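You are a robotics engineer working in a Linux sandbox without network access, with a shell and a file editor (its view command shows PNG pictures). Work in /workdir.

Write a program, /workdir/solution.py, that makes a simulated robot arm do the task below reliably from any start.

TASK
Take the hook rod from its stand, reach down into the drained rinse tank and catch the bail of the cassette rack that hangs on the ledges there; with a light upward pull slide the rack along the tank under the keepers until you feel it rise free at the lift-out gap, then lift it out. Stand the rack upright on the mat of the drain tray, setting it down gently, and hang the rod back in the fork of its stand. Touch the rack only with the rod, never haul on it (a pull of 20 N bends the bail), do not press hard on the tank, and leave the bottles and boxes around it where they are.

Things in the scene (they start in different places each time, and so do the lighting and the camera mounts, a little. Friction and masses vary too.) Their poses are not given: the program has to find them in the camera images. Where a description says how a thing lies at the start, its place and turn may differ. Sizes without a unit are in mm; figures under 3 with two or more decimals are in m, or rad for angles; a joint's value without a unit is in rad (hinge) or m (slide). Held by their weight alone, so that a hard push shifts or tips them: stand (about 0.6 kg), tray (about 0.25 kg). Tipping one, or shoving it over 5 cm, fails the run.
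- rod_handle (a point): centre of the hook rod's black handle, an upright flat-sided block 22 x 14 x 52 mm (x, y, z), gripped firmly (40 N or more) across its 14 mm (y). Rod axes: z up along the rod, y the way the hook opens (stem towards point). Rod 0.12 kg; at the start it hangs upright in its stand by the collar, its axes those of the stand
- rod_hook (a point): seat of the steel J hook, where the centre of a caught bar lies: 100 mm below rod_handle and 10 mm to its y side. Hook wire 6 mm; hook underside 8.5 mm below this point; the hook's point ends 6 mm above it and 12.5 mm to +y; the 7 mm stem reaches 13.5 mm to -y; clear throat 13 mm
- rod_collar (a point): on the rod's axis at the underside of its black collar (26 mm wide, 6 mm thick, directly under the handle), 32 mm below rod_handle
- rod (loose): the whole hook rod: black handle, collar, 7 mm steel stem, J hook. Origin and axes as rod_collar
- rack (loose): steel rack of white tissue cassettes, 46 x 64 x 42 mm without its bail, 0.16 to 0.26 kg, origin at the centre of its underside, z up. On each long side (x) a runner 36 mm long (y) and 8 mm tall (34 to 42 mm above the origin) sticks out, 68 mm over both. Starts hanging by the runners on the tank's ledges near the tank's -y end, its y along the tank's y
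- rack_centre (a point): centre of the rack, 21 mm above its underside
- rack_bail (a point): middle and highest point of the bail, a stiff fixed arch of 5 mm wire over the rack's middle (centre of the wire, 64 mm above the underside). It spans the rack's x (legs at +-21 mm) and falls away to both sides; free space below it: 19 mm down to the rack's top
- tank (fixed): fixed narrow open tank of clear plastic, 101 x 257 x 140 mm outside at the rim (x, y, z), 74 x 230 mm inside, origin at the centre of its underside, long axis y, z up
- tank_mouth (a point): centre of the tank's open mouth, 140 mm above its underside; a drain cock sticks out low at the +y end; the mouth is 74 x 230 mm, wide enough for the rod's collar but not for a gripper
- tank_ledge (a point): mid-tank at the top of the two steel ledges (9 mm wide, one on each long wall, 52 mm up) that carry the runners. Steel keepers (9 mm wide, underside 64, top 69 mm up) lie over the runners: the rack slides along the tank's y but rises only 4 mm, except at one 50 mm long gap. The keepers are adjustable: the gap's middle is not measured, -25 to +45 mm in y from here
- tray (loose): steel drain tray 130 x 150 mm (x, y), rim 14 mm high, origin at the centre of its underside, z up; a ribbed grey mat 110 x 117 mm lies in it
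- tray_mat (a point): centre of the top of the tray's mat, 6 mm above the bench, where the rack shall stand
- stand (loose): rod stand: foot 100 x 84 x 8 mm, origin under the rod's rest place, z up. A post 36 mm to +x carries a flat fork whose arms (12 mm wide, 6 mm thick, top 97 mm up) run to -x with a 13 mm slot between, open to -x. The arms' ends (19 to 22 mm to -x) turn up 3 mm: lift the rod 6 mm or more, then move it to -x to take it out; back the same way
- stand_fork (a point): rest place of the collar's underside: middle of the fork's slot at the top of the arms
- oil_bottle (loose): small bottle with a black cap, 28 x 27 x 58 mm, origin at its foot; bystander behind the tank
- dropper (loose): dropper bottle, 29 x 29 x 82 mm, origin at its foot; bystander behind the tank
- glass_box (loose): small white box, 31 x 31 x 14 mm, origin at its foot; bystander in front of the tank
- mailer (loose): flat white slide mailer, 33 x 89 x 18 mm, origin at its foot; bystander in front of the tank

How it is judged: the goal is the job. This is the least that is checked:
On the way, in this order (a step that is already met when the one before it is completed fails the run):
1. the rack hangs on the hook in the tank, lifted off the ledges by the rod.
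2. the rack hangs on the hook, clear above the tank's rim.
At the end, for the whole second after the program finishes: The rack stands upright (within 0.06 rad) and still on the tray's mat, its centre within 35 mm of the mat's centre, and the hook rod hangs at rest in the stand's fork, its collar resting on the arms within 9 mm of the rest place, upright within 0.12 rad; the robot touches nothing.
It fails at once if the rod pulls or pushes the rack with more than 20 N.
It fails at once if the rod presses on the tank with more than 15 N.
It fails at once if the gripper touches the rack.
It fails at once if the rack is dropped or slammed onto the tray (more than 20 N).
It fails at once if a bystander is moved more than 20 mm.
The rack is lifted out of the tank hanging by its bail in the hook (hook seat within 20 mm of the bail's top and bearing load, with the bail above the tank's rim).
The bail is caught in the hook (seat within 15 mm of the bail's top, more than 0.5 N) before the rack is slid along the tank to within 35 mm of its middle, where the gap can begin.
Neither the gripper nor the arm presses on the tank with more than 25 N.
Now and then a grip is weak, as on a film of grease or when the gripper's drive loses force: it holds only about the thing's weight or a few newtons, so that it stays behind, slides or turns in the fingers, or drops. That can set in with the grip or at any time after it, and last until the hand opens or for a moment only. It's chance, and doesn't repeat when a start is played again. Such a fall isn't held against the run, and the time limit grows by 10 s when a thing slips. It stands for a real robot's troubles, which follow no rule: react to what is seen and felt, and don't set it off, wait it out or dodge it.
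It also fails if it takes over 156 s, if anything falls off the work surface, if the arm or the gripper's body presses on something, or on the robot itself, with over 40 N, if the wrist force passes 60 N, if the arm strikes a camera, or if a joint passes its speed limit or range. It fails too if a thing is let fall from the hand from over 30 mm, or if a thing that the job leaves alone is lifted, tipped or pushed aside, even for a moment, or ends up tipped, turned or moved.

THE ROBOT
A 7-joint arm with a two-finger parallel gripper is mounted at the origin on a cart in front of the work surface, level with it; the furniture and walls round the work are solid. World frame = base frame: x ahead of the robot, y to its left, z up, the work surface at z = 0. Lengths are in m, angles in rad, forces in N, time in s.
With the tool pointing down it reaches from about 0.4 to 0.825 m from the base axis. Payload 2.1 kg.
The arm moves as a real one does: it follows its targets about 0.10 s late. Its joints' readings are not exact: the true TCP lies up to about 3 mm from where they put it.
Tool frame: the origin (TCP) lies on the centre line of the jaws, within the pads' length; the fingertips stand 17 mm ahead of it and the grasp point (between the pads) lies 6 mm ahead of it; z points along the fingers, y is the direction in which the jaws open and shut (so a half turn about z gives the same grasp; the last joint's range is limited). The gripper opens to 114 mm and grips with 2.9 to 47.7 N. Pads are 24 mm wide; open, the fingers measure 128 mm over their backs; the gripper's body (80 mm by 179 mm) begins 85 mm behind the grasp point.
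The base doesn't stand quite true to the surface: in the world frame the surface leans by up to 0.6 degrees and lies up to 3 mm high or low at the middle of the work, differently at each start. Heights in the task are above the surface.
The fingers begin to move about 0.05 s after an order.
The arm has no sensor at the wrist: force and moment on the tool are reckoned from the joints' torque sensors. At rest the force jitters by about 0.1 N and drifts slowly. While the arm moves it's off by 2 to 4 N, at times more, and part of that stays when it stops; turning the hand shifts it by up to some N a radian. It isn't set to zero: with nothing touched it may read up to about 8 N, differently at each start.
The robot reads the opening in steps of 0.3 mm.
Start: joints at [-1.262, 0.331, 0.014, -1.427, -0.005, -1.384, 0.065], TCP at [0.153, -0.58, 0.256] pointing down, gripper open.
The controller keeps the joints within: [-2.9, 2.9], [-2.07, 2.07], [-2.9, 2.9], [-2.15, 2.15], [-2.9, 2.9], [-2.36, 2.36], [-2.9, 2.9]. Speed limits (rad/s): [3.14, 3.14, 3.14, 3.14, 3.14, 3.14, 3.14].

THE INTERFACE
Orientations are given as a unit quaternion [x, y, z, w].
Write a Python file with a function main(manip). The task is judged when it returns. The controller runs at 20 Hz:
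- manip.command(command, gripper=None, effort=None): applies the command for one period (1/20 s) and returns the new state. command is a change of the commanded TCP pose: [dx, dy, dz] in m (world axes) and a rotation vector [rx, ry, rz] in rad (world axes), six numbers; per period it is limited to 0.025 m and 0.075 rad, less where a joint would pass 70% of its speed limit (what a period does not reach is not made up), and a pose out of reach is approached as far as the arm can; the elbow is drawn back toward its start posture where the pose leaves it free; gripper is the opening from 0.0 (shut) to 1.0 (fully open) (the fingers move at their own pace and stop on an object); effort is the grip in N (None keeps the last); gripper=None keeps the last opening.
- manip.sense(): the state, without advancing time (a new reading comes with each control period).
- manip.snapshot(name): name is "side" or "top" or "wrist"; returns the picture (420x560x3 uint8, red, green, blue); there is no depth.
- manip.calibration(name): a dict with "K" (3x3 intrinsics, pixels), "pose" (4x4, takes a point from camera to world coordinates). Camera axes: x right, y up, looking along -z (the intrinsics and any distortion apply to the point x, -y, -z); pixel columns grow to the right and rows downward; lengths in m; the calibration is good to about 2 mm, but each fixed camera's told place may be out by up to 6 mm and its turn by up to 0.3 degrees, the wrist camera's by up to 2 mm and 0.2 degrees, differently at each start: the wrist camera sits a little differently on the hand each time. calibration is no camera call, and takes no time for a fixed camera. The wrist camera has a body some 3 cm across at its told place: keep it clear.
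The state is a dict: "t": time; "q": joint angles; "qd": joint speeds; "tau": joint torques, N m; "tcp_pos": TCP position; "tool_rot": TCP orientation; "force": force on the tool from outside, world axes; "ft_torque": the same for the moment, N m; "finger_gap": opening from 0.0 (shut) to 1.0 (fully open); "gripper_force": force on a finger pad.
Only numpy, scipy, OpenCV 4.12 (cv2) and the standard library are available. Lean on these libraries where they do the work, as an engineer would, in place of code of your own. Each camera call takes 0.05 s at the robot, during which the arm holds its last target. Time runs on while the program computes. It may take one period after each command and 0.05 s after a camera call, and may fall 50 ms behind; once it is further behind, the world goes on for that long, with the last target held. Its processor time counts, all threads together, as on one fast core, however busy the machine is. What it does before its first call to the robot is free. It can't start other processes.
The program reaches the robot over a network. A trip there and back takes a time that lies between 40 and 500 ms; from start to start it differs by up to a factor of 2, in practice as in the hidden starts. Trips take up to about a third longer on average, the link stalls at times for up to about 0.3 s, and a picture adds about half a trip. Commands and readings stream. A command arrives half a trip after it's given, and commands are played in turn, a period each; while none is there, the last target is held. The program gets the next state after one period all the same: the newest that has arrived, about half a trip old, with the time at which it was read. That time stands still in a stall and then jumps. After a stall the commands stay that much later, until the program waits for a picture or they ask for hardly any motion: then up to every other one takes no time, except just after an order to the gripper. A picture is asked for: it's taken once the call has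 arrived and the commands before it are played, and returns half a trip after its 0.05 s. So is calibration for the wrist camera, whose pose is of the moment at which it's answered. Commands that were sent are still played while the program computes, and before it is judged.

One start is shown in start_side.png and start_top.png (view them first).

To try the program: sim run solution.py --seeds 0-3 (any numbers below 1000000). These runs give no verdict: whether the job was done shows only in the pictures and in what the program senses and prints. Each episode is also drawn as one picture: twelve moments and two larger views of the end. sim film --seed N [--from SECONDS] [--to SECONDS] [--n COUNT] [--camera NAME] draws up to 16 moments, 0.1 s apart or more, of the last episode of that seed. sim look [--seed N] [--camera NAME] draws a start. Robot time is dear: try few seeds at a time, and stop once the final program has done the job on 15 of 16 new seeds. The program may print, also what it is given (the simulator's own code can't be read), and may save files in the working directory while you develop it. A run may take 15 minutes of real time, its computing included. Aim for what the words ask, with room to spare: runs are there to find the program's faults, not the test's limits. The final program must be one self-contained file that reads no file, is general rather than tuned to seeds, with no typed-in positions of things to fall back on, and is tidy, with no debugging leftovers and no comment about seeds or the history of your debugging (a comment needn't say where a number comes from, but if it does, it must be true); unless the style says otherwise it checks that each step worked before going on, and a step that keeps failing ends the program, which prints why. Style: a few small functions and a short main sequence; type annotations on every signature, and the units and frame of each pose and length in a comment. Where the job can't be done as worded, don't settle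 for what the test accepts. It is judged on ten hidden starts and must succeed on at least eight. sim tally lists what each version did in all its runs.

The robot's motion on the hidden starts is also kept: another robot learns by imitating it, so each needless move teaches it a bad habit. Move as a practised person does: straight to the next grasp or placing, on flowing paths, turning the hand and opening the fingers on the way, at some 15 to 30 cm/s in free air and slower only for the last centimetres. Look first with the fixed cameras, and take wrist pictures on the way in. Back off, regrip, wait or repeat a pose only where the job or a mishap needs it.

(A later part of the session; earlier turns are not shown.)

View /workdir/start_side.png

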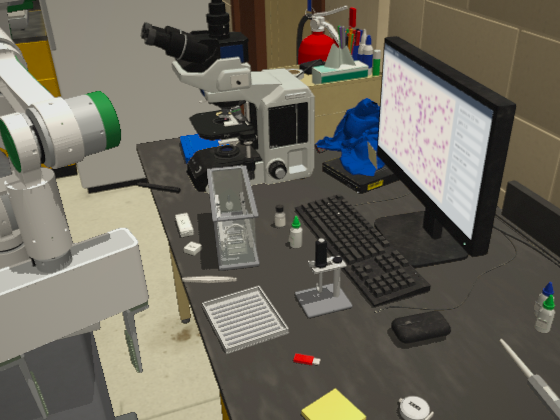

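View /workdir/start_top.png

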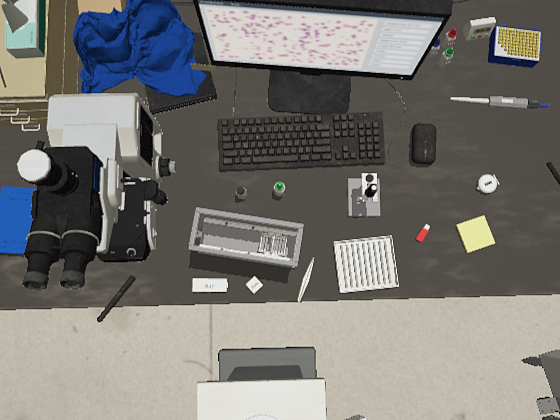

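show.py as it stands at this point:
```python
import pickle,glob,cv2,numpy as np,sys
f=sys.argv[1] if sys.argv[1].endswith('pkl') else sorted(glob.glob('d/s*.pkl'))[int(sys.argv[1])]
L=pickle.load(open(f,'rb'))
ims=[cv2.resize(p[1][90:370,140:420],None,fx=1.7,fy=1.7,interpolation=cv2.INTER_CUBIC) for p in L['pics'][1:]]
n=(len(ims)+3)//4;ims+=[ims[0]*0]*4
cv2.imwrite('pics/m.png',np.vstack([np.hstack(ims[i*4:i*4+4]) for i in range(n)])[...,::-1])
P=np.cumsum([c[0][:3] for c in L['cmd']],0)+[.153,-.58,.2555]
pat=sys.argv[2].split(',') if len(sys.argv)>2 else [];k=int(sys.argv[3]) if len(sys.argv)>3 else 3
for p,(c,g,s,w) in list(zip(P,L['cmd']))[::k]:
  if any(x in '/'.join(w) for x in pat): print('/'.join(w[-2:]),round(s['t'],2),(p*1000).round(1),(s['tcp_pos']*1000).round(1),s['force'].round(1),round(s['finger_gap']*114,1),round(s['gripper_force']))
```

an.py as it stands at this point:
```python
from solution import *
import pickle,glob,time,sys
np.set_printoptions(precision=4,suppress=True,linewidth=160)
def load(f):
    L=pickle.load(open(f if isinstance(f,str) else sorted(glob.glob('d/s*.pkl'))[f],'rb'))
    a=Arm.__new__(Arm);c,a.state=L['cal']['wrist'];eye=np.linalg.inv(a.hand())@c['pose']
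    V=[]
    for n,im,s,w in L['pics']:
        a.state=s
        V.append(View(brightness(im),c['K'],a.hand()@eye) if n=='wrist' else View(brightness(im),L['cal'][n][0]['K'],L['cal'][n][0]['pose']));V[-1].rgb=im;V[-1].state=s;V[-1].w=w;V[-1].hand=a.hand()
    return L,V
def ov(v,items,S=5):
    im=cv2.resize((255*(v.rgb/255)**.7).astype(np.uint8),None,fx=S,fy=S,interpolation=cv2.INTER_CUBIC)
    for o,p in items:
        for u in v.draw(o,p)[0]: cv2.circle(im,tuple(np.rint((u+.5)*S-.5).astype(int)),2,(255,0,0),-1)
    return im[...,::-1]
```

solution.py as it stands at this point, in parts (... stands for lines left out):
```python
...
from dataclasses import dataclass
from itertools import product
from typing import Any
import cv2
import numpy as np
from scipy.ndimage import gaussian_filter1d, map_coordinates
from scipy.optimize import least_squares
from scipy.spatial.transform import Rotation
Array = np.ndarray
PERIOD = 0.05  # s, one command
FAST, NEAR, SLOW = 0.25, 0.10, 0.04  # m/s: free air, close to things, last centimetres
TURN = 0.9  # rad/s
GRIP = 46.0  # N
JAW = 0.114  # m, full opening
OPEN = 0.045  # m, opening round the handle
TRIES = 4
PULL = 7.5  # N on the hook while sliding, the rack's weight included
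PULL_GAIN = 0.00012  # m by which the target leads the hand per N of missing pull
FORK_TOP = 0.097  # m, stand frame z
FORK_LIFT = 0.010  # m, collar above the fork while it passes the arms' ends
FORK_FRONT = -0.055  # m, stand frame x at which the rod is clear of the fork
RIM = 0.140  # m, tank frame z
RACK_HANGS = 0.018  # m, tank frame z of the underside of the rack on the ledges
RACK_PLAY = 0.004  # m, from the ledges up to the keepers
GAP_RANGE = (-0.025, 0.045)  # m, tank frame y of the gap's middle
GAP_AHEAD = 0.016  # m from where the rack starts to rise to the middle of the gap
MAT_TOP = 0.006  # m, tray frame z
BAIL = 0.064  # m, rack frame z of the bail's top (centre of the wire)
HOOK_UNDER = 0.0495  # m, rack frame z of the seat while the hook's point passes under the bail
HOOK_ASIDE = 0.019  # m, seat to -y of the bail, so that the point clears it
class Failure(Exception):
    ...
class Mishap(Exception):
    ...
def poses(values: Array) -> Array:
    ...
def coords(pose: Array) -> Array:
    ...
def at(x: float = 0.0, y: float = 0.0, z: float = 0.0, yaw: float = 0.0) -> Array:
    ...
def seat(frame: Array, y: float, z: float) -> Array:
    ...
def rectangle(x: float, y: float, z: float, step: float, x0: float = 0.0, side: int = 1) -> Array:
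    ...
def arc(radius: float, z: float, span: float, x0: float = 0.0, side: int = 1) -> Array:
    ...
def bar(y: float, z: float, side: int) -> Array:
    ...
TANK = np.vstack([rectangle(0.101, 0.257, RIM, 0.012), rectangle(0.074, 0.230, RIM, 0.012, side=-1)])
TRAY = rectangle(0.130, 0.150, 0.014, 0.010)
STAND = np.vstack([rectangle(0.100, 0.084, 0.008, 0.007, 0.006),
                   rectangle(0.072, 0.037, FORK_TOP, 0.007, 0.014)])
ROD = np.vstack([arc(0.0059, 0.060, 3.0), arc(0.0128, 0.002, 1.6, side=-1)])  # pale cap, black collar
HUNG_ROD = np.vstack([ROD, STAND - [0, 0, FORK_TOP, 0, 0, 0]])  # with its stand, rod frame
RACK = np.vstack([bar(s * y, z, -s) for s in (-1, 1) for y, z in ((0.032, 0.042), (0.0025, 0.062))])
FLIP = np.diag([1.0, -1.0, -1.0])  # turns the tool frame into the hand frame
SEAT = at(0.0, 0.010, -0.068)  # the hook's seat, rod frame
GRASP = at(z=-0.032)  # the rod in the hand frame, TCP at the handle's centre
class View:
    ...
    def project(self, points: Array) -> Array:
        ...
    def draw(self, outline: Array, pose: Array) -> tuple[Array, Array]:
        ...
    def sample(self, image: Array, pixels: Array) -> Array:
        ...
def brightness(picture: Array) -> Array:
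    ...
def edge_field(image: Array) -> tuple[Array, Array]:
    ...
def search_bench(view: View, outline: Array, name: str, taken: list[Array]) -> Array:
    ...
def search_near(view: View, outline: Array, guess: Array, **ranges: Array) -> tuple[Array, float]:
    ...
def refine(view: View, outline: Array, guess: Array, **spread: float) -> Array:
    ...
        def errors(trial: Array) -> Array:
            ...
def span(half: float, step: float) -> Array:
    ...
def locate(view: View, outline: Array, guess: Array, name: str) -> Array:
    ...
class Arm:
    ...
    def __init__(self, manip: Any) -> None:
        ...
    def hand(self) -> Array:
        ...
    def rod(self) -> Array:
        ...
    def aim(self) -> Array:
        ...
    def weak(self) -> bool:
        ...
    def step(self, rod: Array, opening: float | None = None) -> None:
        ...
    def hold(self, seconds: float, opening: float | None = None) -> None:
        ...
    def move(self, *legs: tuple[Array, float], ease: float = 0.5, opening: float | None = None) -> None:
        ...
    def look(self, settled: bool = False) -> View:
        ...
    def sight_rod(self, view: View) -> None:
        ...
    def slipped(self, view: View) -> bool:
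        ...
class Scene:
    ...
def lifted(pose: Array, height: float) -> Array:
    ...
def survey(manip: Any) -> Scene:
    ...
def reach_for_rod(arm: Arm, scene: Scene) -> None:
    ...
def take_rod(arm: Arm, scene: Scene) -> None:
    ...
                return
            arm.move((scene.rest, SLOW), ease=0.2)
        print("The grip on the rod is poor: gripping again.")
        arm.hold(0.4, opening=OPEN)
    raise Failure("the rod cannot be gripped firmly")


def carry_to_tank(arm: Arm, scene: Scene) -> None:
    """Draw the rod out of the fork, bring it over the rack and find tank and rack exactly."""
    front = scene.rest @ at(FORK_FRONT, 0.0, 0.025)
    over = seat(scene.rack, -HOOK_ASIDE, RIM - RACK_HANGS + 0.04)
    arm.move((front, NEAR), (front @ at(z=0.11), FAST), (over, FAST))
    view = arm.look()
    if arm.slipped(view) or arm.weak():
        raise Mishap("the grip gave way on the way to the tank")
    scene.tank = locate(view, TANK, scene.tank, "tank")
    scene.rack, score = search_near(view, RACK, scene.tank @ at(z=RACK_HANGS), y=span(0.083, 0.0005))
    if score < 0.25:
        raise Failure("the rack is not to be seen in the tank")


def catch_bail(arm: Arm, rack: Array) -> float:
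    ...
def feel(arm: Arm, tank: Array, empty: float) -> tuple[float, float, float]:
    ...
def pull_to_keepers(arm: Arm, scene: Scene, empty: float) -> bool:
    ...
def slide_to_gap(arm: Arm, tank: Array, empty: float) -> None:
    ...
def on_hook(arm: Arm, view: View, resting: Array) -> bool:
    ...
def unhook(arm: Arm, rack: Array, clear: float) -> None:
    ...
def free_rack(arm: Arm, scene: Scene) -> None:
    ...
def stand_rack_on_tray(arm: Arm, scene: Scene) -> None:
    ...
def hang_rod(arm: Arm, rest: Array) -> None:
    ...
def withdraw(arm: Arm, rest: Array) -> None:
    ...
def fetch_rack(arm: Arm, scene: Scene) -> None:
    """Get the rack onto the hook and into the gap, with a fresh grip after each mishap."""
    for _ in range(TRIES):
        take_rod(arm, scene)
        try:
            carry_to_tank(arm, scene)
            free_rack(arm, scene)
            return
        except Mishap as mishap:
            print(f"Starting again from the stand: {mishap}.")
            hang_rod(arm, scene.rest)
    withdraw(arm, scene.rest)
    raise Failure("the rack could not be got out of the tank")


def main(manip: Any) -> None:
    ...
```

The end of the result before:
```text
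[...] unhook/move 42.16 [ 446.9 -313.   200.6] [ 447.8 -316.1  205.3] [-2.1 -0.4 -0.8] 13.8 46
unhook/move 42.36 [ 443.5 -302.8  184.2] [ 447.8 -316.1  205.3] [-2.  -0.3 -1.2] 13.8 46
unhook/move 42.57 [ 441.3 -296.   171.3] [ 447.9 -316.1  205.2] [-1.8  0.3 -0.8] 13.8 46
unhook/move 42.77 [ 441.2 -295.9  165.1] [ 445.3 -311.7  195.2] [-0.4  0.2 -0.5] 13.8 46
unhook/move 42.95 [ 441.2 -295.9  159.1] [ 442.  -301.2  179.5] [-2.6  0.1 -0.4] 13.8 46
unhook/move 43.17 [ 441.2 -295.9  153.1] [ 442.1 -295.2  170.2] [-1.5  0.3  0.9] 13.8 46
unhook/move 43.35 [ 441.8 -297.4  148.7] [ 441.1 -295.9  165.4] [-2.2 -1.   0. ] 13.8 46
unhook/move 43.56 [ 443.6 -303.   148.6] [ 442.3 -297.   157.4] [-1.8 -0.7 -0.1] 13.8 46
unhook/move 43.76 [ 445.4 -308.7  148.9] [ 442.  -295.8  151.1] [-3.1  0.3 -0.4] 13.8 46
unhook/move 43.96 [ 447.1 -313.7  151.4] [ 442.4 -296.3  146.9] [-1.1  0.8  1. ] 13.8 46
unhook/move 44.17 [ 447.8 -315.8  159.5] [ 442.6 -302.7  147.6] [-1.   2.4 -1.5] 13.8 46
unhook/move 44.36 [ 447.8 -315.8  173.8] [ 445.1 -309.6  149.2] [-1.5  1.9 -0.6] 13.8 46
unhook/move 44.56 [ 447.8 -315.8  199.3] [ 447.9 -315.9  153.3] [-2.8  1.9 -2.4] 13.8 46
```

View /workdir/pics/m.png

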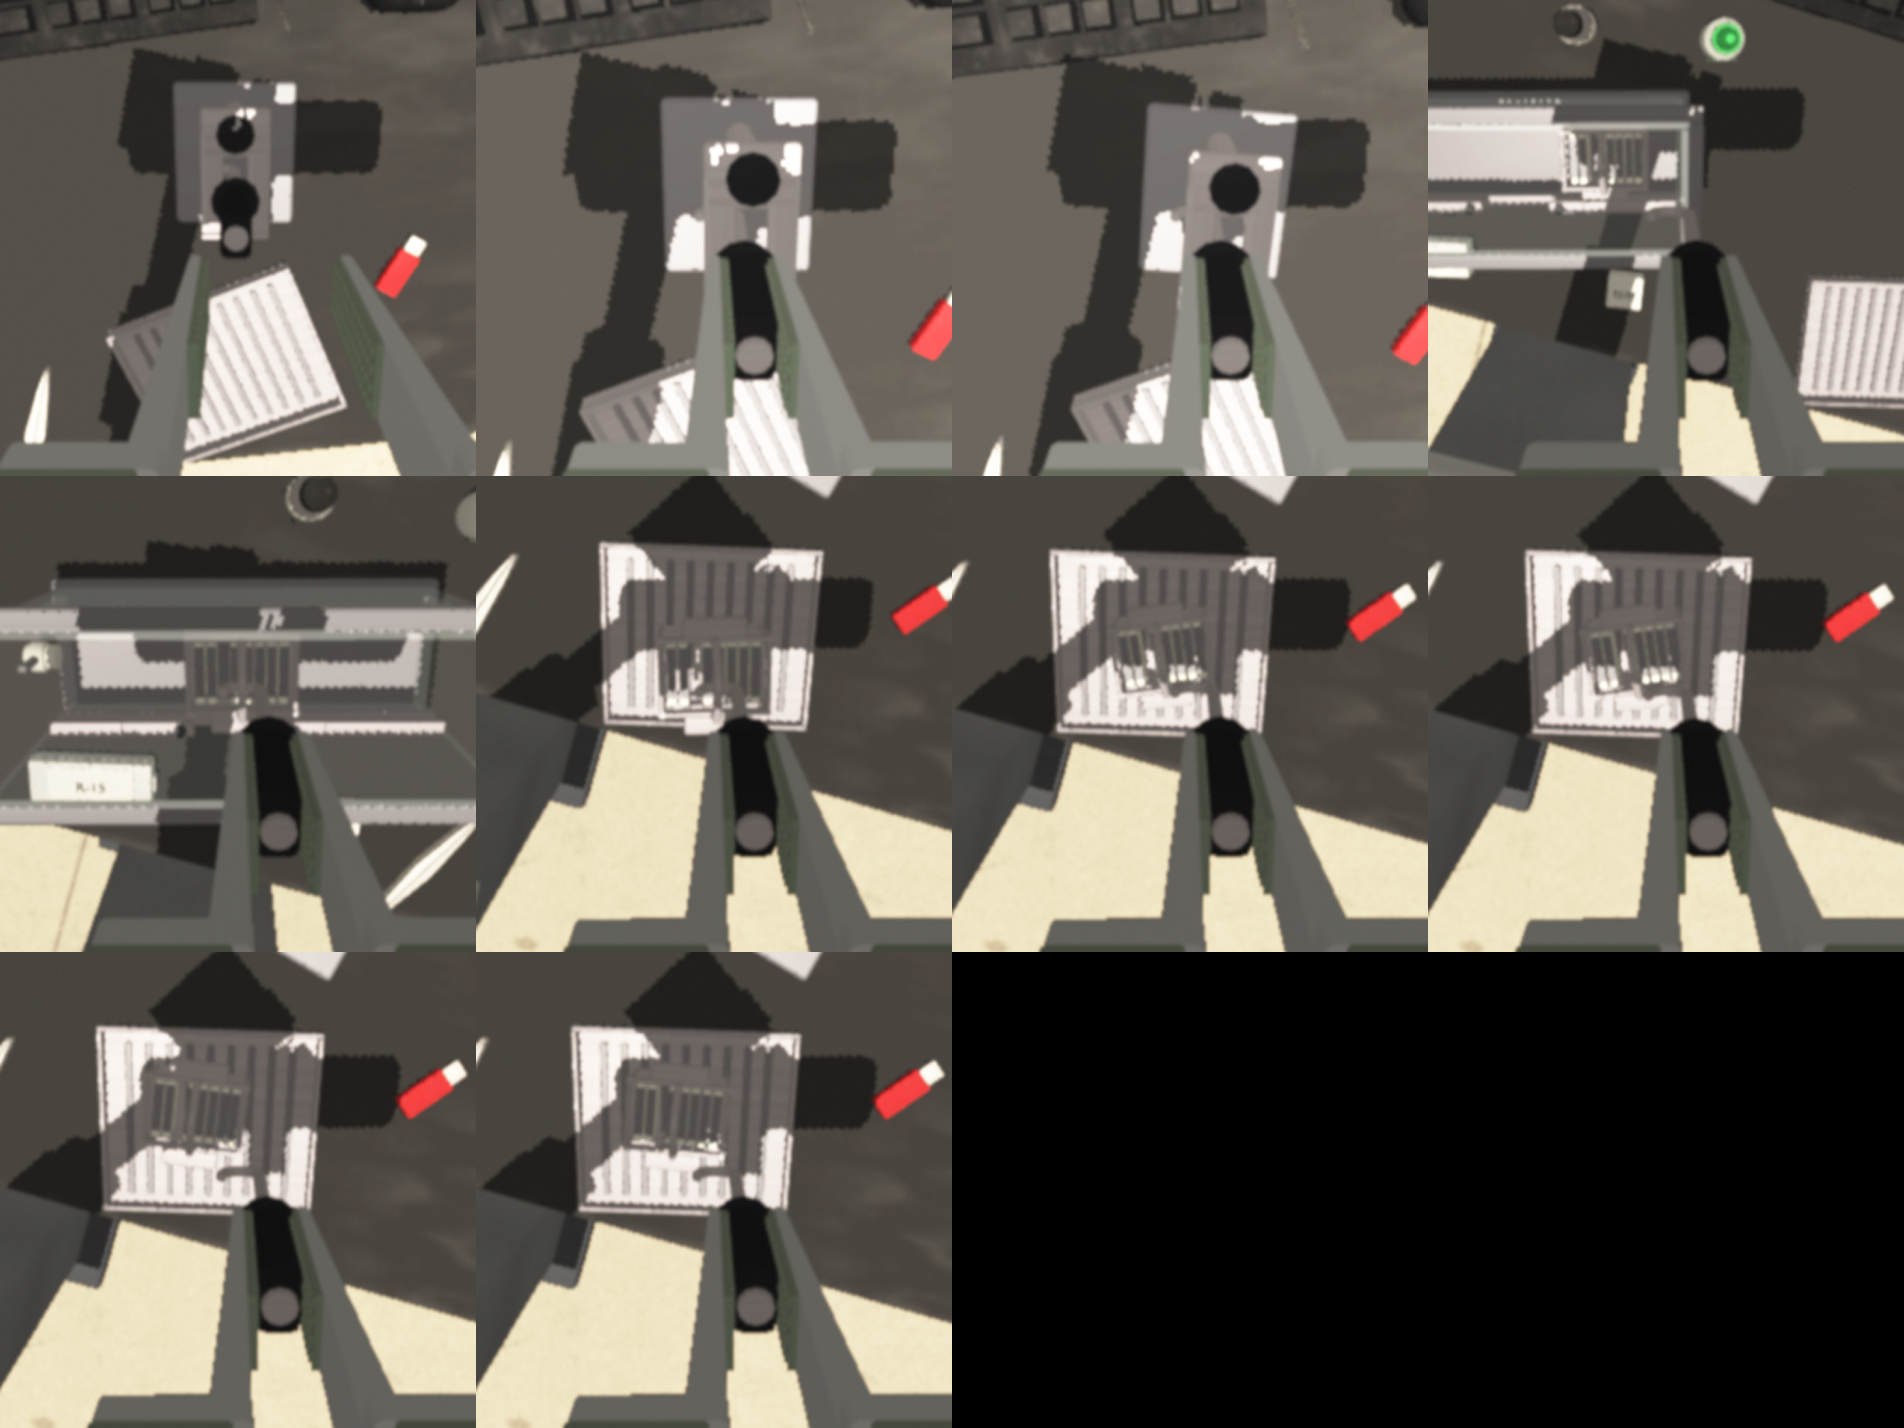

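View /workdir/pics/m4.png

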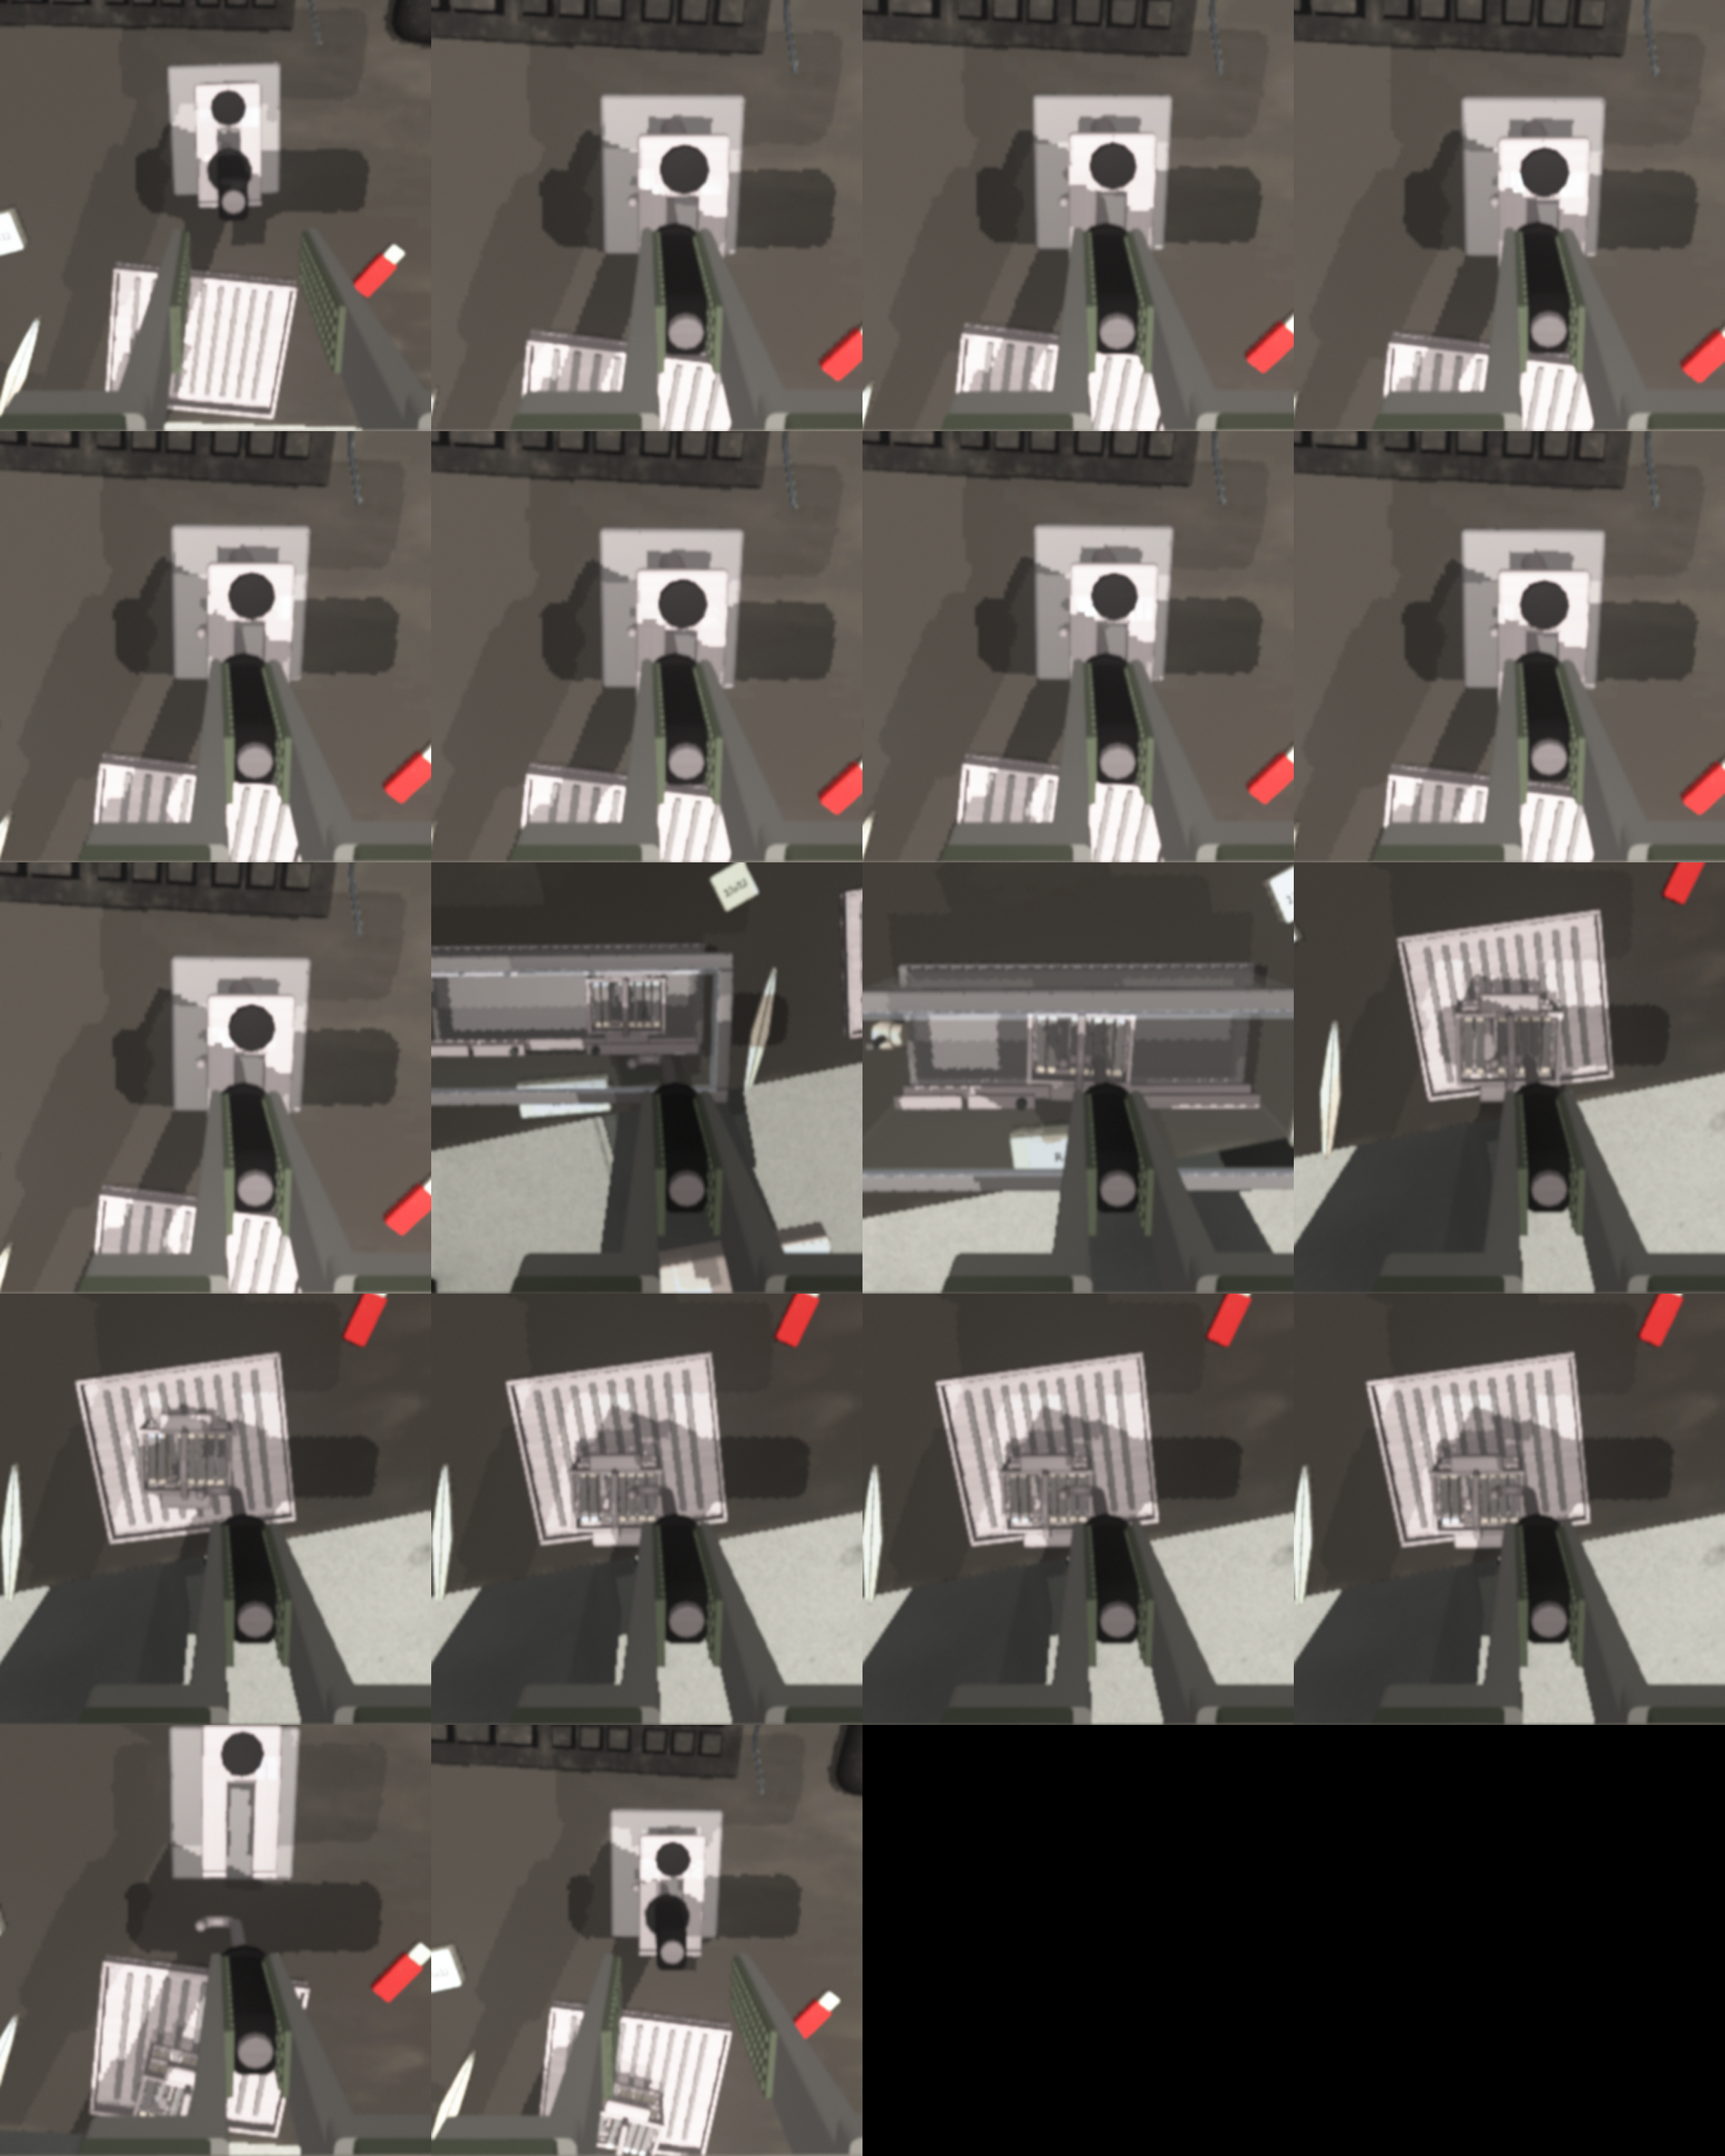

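```bash
cd /workdir; python3 show.py d/s1799215092.77_33187_6143.pkl reach,take,carry_to 2 | awk '$2>3.3 && $2<10.5'; python3 show.py d/s1799215095.99_35598_4863.pkl take 3; sim film --seed 3 --from 32 --to 34.4 --n 12 --camera wrist
```

```bash
cd /workdir; cat > t5.py <<'E'
from an import *
rows=[]
for f in sorted(glob.glob('d/s*.pkl'))[3:]:
    L,V=load(f)
    t0=search_bench(V[0],TANK,'',[]);tr=search_bench(V[0],TRAY,'',[t0]);st=search_bench(V[0],STAND,'',[t0,tr])
    v=[v for v in V if 'carry_to_tank' in v.w or 'g' in v.w and 'carry_to_tank' in v.w]
    v=v[0] if v else V[4]
    t=locate(v,TANK,t0,'');r,sc=search_near(v,RACK,t@at(z=.018),y=span(.083,.0005))
    X,Y=np.meshgrid(np.arange(.04,-.04,-.00025),np.arange(.055,-.055,-.00025),indexing='ij')
    P=np.dstack([X,Y,X*0+.042])@r[:3,:3].T+r[:3,3]
    im=cv2.remap((255*(v.rgb/255)**.7).astype(np.uint8),v.project(P).astype(np.float32),None,cv2.INTER_CUBIC)
    im[:8,20::40]=(255,0,0);im[140::40,:8]=(255,0,0)
    rows.append(im)
rows+=[rows[0]*0]*4
cv2.imwrite('pics/m2.png',np.vstack([np.hstack(rows[i*4:i*4+4]) for i in range(len(rows)//4-0)][:-1] if len(rows)%4==0 else [np.hstack(rows[i*4:i*4+4]) for i in range(len(rows)//4)])[...,::-1])
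E
python3 t5.py
```

View /workdir/pics/m2.png

```text
reach_for_rod/move 3.35 [ 583.8 -326.2  240.1] [ 466.9 -393.2  247.5] [-1.2  0.3 -1.2] 45.1 0
reach_for_rod/move 3.48 [ 593.7 -320.4  231.9] [ 494.2 -377.9  246.7] [-0.2  0.1  0.9] 45.1 0
reach_for_rod/move 3.59 [ 597.  -318.5  221. ] [ 519.6 -363.7  245.8] [-1.3 -0.1  0.3] 45.1 0
reach_for_rod/move 3.67 [ 597.3 -318.3  212.6] [ 535.5 -354.9  245.2] [-3.  -0.8 -0.7] 45.1 0
reach_for_rod/move 3.77 [ 597.3 -318.3  209. ] [ 557.5 -342.9  244.2] [-2.5 -2.   0.4] 45.1 0
reach_for_rod/move 3.88 [ 597.3 -318.3  208.5] [ 578.  -330.8  241.2] [-1.2 -0.1  1.9] 45.1 0
look/hold 3.98 [ 597.3 -318.3  208.5] [ 592.6 -319.1  234.3] [-1.   0.2  0.9] 45.1 0
reach_for_rod/move 4.84 [ 597.4 -318.2  208.1] [ 598.5 -315.7  208.2] [-1.6  2.3  1.5] 45.1 0
reach_for_rod/move 4.93 [ 598.  -316.9  202.8] [ 597.2 -317.7  208.1] [-0.8  1.2 -0.4] 45.1 0
reach_for_rod/move 5.05 [ 599.5 -313.8  190.4] [ 596.  -319.7  208.1] [ 0.3  1.3 -1. ] 45.1 0
reach_for_rod/move 5.12 [ 601.2 -310.3  175.9] [ 595.7 -320.2  208.1] [ 0.9  1.  -0.3] 45.1 0
reach_for_rod/move 5.25 [ 602.8 -306.9  162. ] [ 595.9 -319.9  208. ] [ 0.5  2.  -0.8] 45.1 0
reach_for_rod/move 5.35 [ 603.8 -305.   151.4] [ 596.4 -319.4  207.3] [ 0.   1.1 -0.4] 45.1 0
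reach_for_rod/move 5.45 [ 604.  -304.7  144.6] [ 598.3 -319.5  202.8] [ 0.9 -0.7  1.7] 45.1 0
reach_for_rod/move 5.53 [ 604.  -304.7  138.6] [ 598.9 -317.8  195. ] [-0.9  0.6  1.7] 45.1 0
reach_for_rod/move 5.65 [ 604.  -304.7  132.8] [ 600.2 -313.7  178.3] [0.1 0.7 0.8] 45.1 0
reach_for_rod/move 5.74 [ 604.  -304.7  129. ] [ 602.2 -308.6  165.1] [-1.  -0.3  2. ] 45.1 0
reach_for_rod/move 5.83 [ 604.  -304.7  128.1] [ 605.4 -302.7  155. ] [-0.6 -0.5  0.6] 45.1 0
take_rod/hold 5.95 [ 604.  -304.7  128.1] [ 606.2 -300.8  145.8] [ 0.3  0.3 -0. ] 45.1 0
take_rod/hold 6.04 [ 604.  -304.7  128.1] [ 605.1 -303.   140.4] [-1.2  2.5  1.4] 45.1 0
take_rod/hold 6.14 [ 604.  -304.7  128.1] [ 604.5 -304.1  134.6] [-0.8  1.8  1.6] 45.1 0
look/hold 6.24 [ 604.  -304.7  128.1] [ 604.1 -304.4  130.1] [-1.1  0.2  3.3] 45.1 0
take_rod/move 7.03 [ 604.1 -304.5  128.4] [ 601.6 -306.9  127.6] [-2.4 -0.2  0.8] 13.8 46
take_rod/move 7.13 [ 605.  -303.3  130.6] [ 601.6 -306.9  127.6] [-2.2 -0.6  0.3] 13.8 46
take_rod/move 7.21 [ 606.3 -301.4  133.8] [ 601.7 -306.9  127.6] [-1.7 -0.4  0.3] 13.8 46
take_rod/move 7.32 [ 607.7 -299.6  136.9] [ 602.4 -306.9  127.7] [-2.9 -0.8 -1.1] 13.8 46
take_rod/move 7.42 [ 608.3 -298.7  138.4] [ 603.1 -306.9  127.8] [-2.9 -1.1 -1.4] 13.8 46
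look/hold 7.52 [ 608.3 -298.7  138.5] [ 603.7 -306.8  128.2] [-2.7 -2.3 -2.7] 13.8 46
look/hold 7.63 [ 608.3 -298.7  138.5] [ 605.3 -303.8  129.4] [-1.4 -2.1 -1.5] 13.8 46
carry_to_tank/move 8.44 [ 607.9 -298.6  138.6] [ 608.4 -298.7  138.5] [-1.3 -1.9 -2.9] 13.8 46
carry_to_tank/move 8.57 [ 605.6 -298.5  139.2] [ 608.3 -298.7  138.5] [-1.3 -1.8 -3.3] 13.8 46
carry_to_tank/move 8.68 [ 599.9 -298.2  140.7] [ 608.3 -298.7  138.5] [-1.4 -1.6 -3.4] 13.8 46
carry_to_tank/move 8.77 [ 591.4 -297.7  142.9] [ 608.3 -298.7  138.5] [-1.4 -1.6 -3.3] 13.8 46
carry_to_tank/move 8.88 [ 581.8 -297.1  145.3] [ 608.3 -298.7  138.6] [-1.3 -1.6 -3.1] 13.8 46
carry_to_tank/move 8.93 [ 572.1 -296.5  147.8] [ 608.1 -298.7  138.7] [-1.1 -1.  -3.2] 13.8 46
carry_to_tank/move 9.07 [ 563.  -296.   151.5] [ 607.2 -298.6  141.1] [-0.5 -0.1 -2.8] 13.8 46
carry_to_tank/move 9.17 [ 556.  -295.6  160.2] [ 602.8 -297.5  142.4] [-0.3 -2.2 -1.9] 13.8 46
carry_to_tank/move 9.27 [ 552.3 -295.4  176.6] [ 594.4 -295.4  143.9] [-0.7 -2.3 -1.8] 13.8 46
carry_to_tank/move 9.37 [ 551.3 -295.3  199.3] [ 584.5 -293.7  145.9] [-0.  -1.6 -2.9] 13.8 46
carry_to_tank/move 9.47 [ 551.3 -294.8  223.7] [ 573.9 -292.2  148.3] [ 0.4 -0.4 -1.2] 13.8 46
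carry_to_tank/move 9.57 [ 551.3 -290.6  244.8] [ 565.2 -291.   152.3] [ 0.6  0.7 -3. ] 13.8 46
carry_to_tank/move 9.68 [ 551.5 -278.7  258.6] [ 557.5 -292.6  160.4] [-0.5  0.9 -2.8] 13.8 46
carry_to_tank/move 9.75 [ 551.7 -258.7  264.9] [ 552.7 -293.4  169.1] [-0.  -0.2 -3.2] 13.8 46
carry_to_tank/move 9.86 [ 552.1 -234.5  267.3] [ 547.1 -293.6  190.1] [-2.2  0.5 -3.4] 13.8 46
carry_to_tank/move 9.97 [ 552.4 -209.5  269. ] [ 548.8 -295.3  216.2] [-2.3 -0.8 -2.2] 13.8 46
carry_to_tank/move 10.03 [ 552.7 -184.6  270.7] [ 548.6 -294.8  231.6] [-1.2  1.4 -3.7] 13.8 46
carry_to_tank/move 10.17 [ 553.1 -159.7  272.4] [ 546.1 -287.7  254.3] [-0.4 -1.  -1.2] 13.8 46
carry_to_tank/move 10.26 [ 553.4 -134.7  274.1] [ 547.3 -272.2  263.5] [-1.4 -3.7 -1.5] 13.8 46
carry_to_tank/move 10.38 [ 553.7 -109.8  275.8] [ 551.9 -241.8  268. ] [-0.8 -0.3 -2.9] 13.8 46
carry_to_tank/move 10.47 [554.1 -85.4 277.5] [ 554.7 -211.1  269.3] [-0.1 -2.9 -1.6] 13.8 46
take_rod/hold 6.42 [ 590.9 -299.1  124.6] [ 591.4 -299.2  147.6] [2.6 4.8 0.3] 45.1 0
take_rod/hold 6.57 [ 590.9 -299.1  124.6] [ 592.4 -297.8  137.9] [ 4.4  5.5 -0.2] 45.1 0
look/hold 6.73 [ 590.9 -299.1  124.6] [ 592.7 -296.4  129.1] [2.9 4.1 0.2] 45.1 0
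take_rod/hold 7.75 [ 590.9 -299.1  124.6] [ 589.5 -300.8  124.1] [ 3.3  3.1 -0.6] 14.1 17
take_rod/hold 7.9 [ 590.9 -299.1  124.6] [ 589.7 -300.9  124.3] [ 3.2  3.2 -0.9] 14.1 17
take_rod/hold 8.04 [ 590.9 -299.1  124.6] [ 590.  -300.9  124.4] [ 3.3  2.  -0.3] 14.1 17
take_rod/hold 8.18 [ 590.9 -299.1  124.6] [ 590.2 -300.8  124.5] [ 3.5  2.7 -0.2] 14.1 17
take_rod/hold 8.35 [ 590.9 -299.1  124.6] [ 591.3 -295.4  124.8] [ 1.6  1.5 -0.5] 27.6 0
look/hold 8.47 [ 590.9 -299.1  124.6] [ 595.  -291.7  125. ] [ 1.9  5.1 -0.5] 42.2 0
take_rod/hold 9.48 [ 590.9 -299.1  124.6] [ 590.3 -300.8  124.9] [ 3.5  3.8 -1.1] 14.1 4
take_rod/hold 9.68 [ 590.9 -299.1  124.6] [ 590.2 -300.8  124.9] [ 3.6  4.1 -0.8] 14.1 4
take_rod/hold 9.81 [ 590.9 -299.1  124.6] [ 590.1 -300.8  124.9] [ 3.3  4.  -0.6] 14.1 4
take_rod/hold 9.97 [ 590.9 -299.1  124.6] [ 590.2 -300.1  124.8] [ 3.   3.2 -2.1] 15.5 0
look/hold 10.12 [ 590.9 -299.1  124.6] [ 592.7 -293.4  124.2] [ 2.3  3.1 -0.5] 33.0 0
take_rod/move 11.09 [ 590.9 -299.1  124.9] [ 590.4 -300.6  124.7] [ 4.1  4.  -1.3] 13.8 46
take_rod/move 11.23 [ 590.9 -299.1  129.6] [ 590.4 -300.6  124.7] [ 4.1  3.6 -1.4] 13.8 46
take_rod/move 11.42 [ 590.9 -299.1  134.4] [ 590.4 -300.6  124.7] [ 4.7  3.6 -1.4] 13.8 46
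look/hold 11.57 [ 590.9 -299.1  134.6] [ 590.4 -300.6  124.7] [ 5.   3.3 -1.9] 13.8 46
picture: /workdir/pics/part_0_3.png
```

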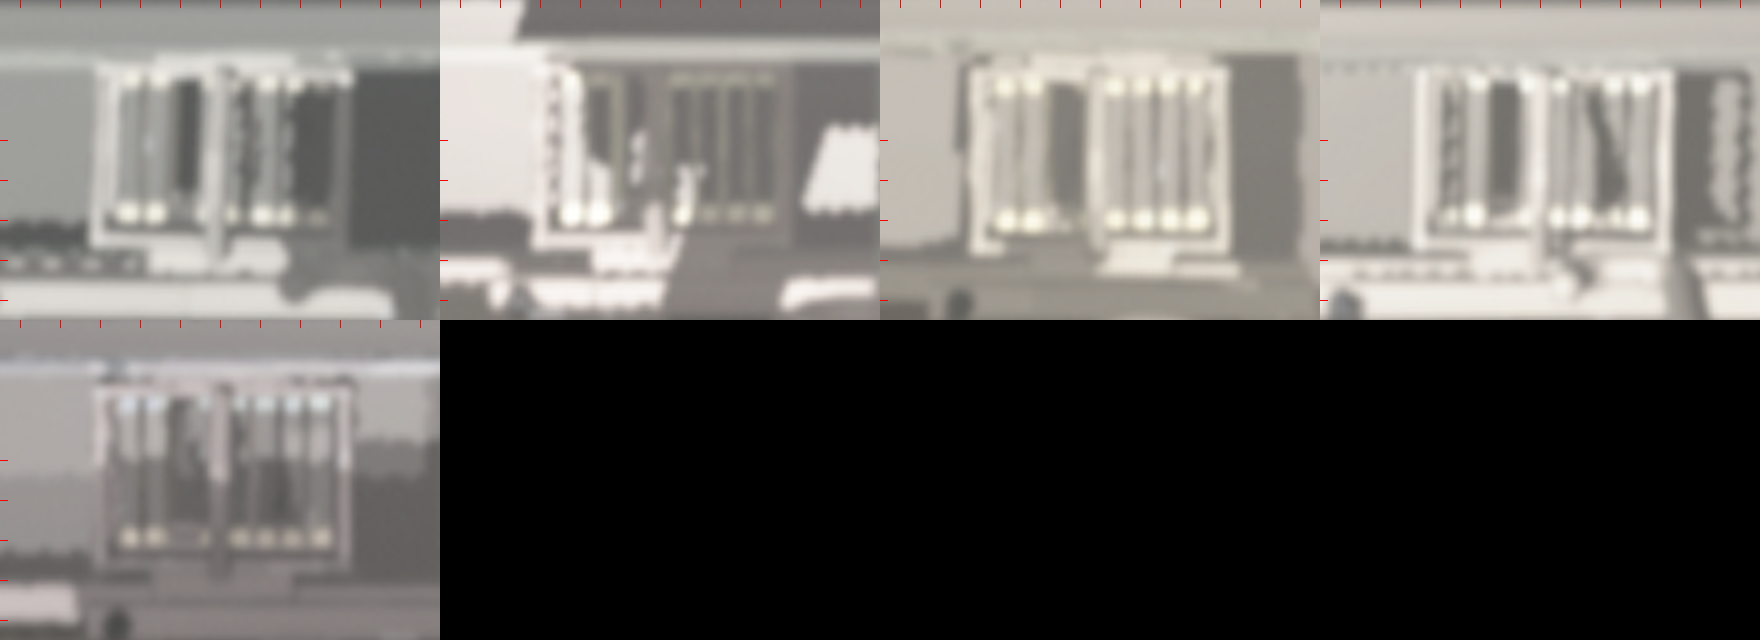

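View /workdir/pics/part_0_3.png

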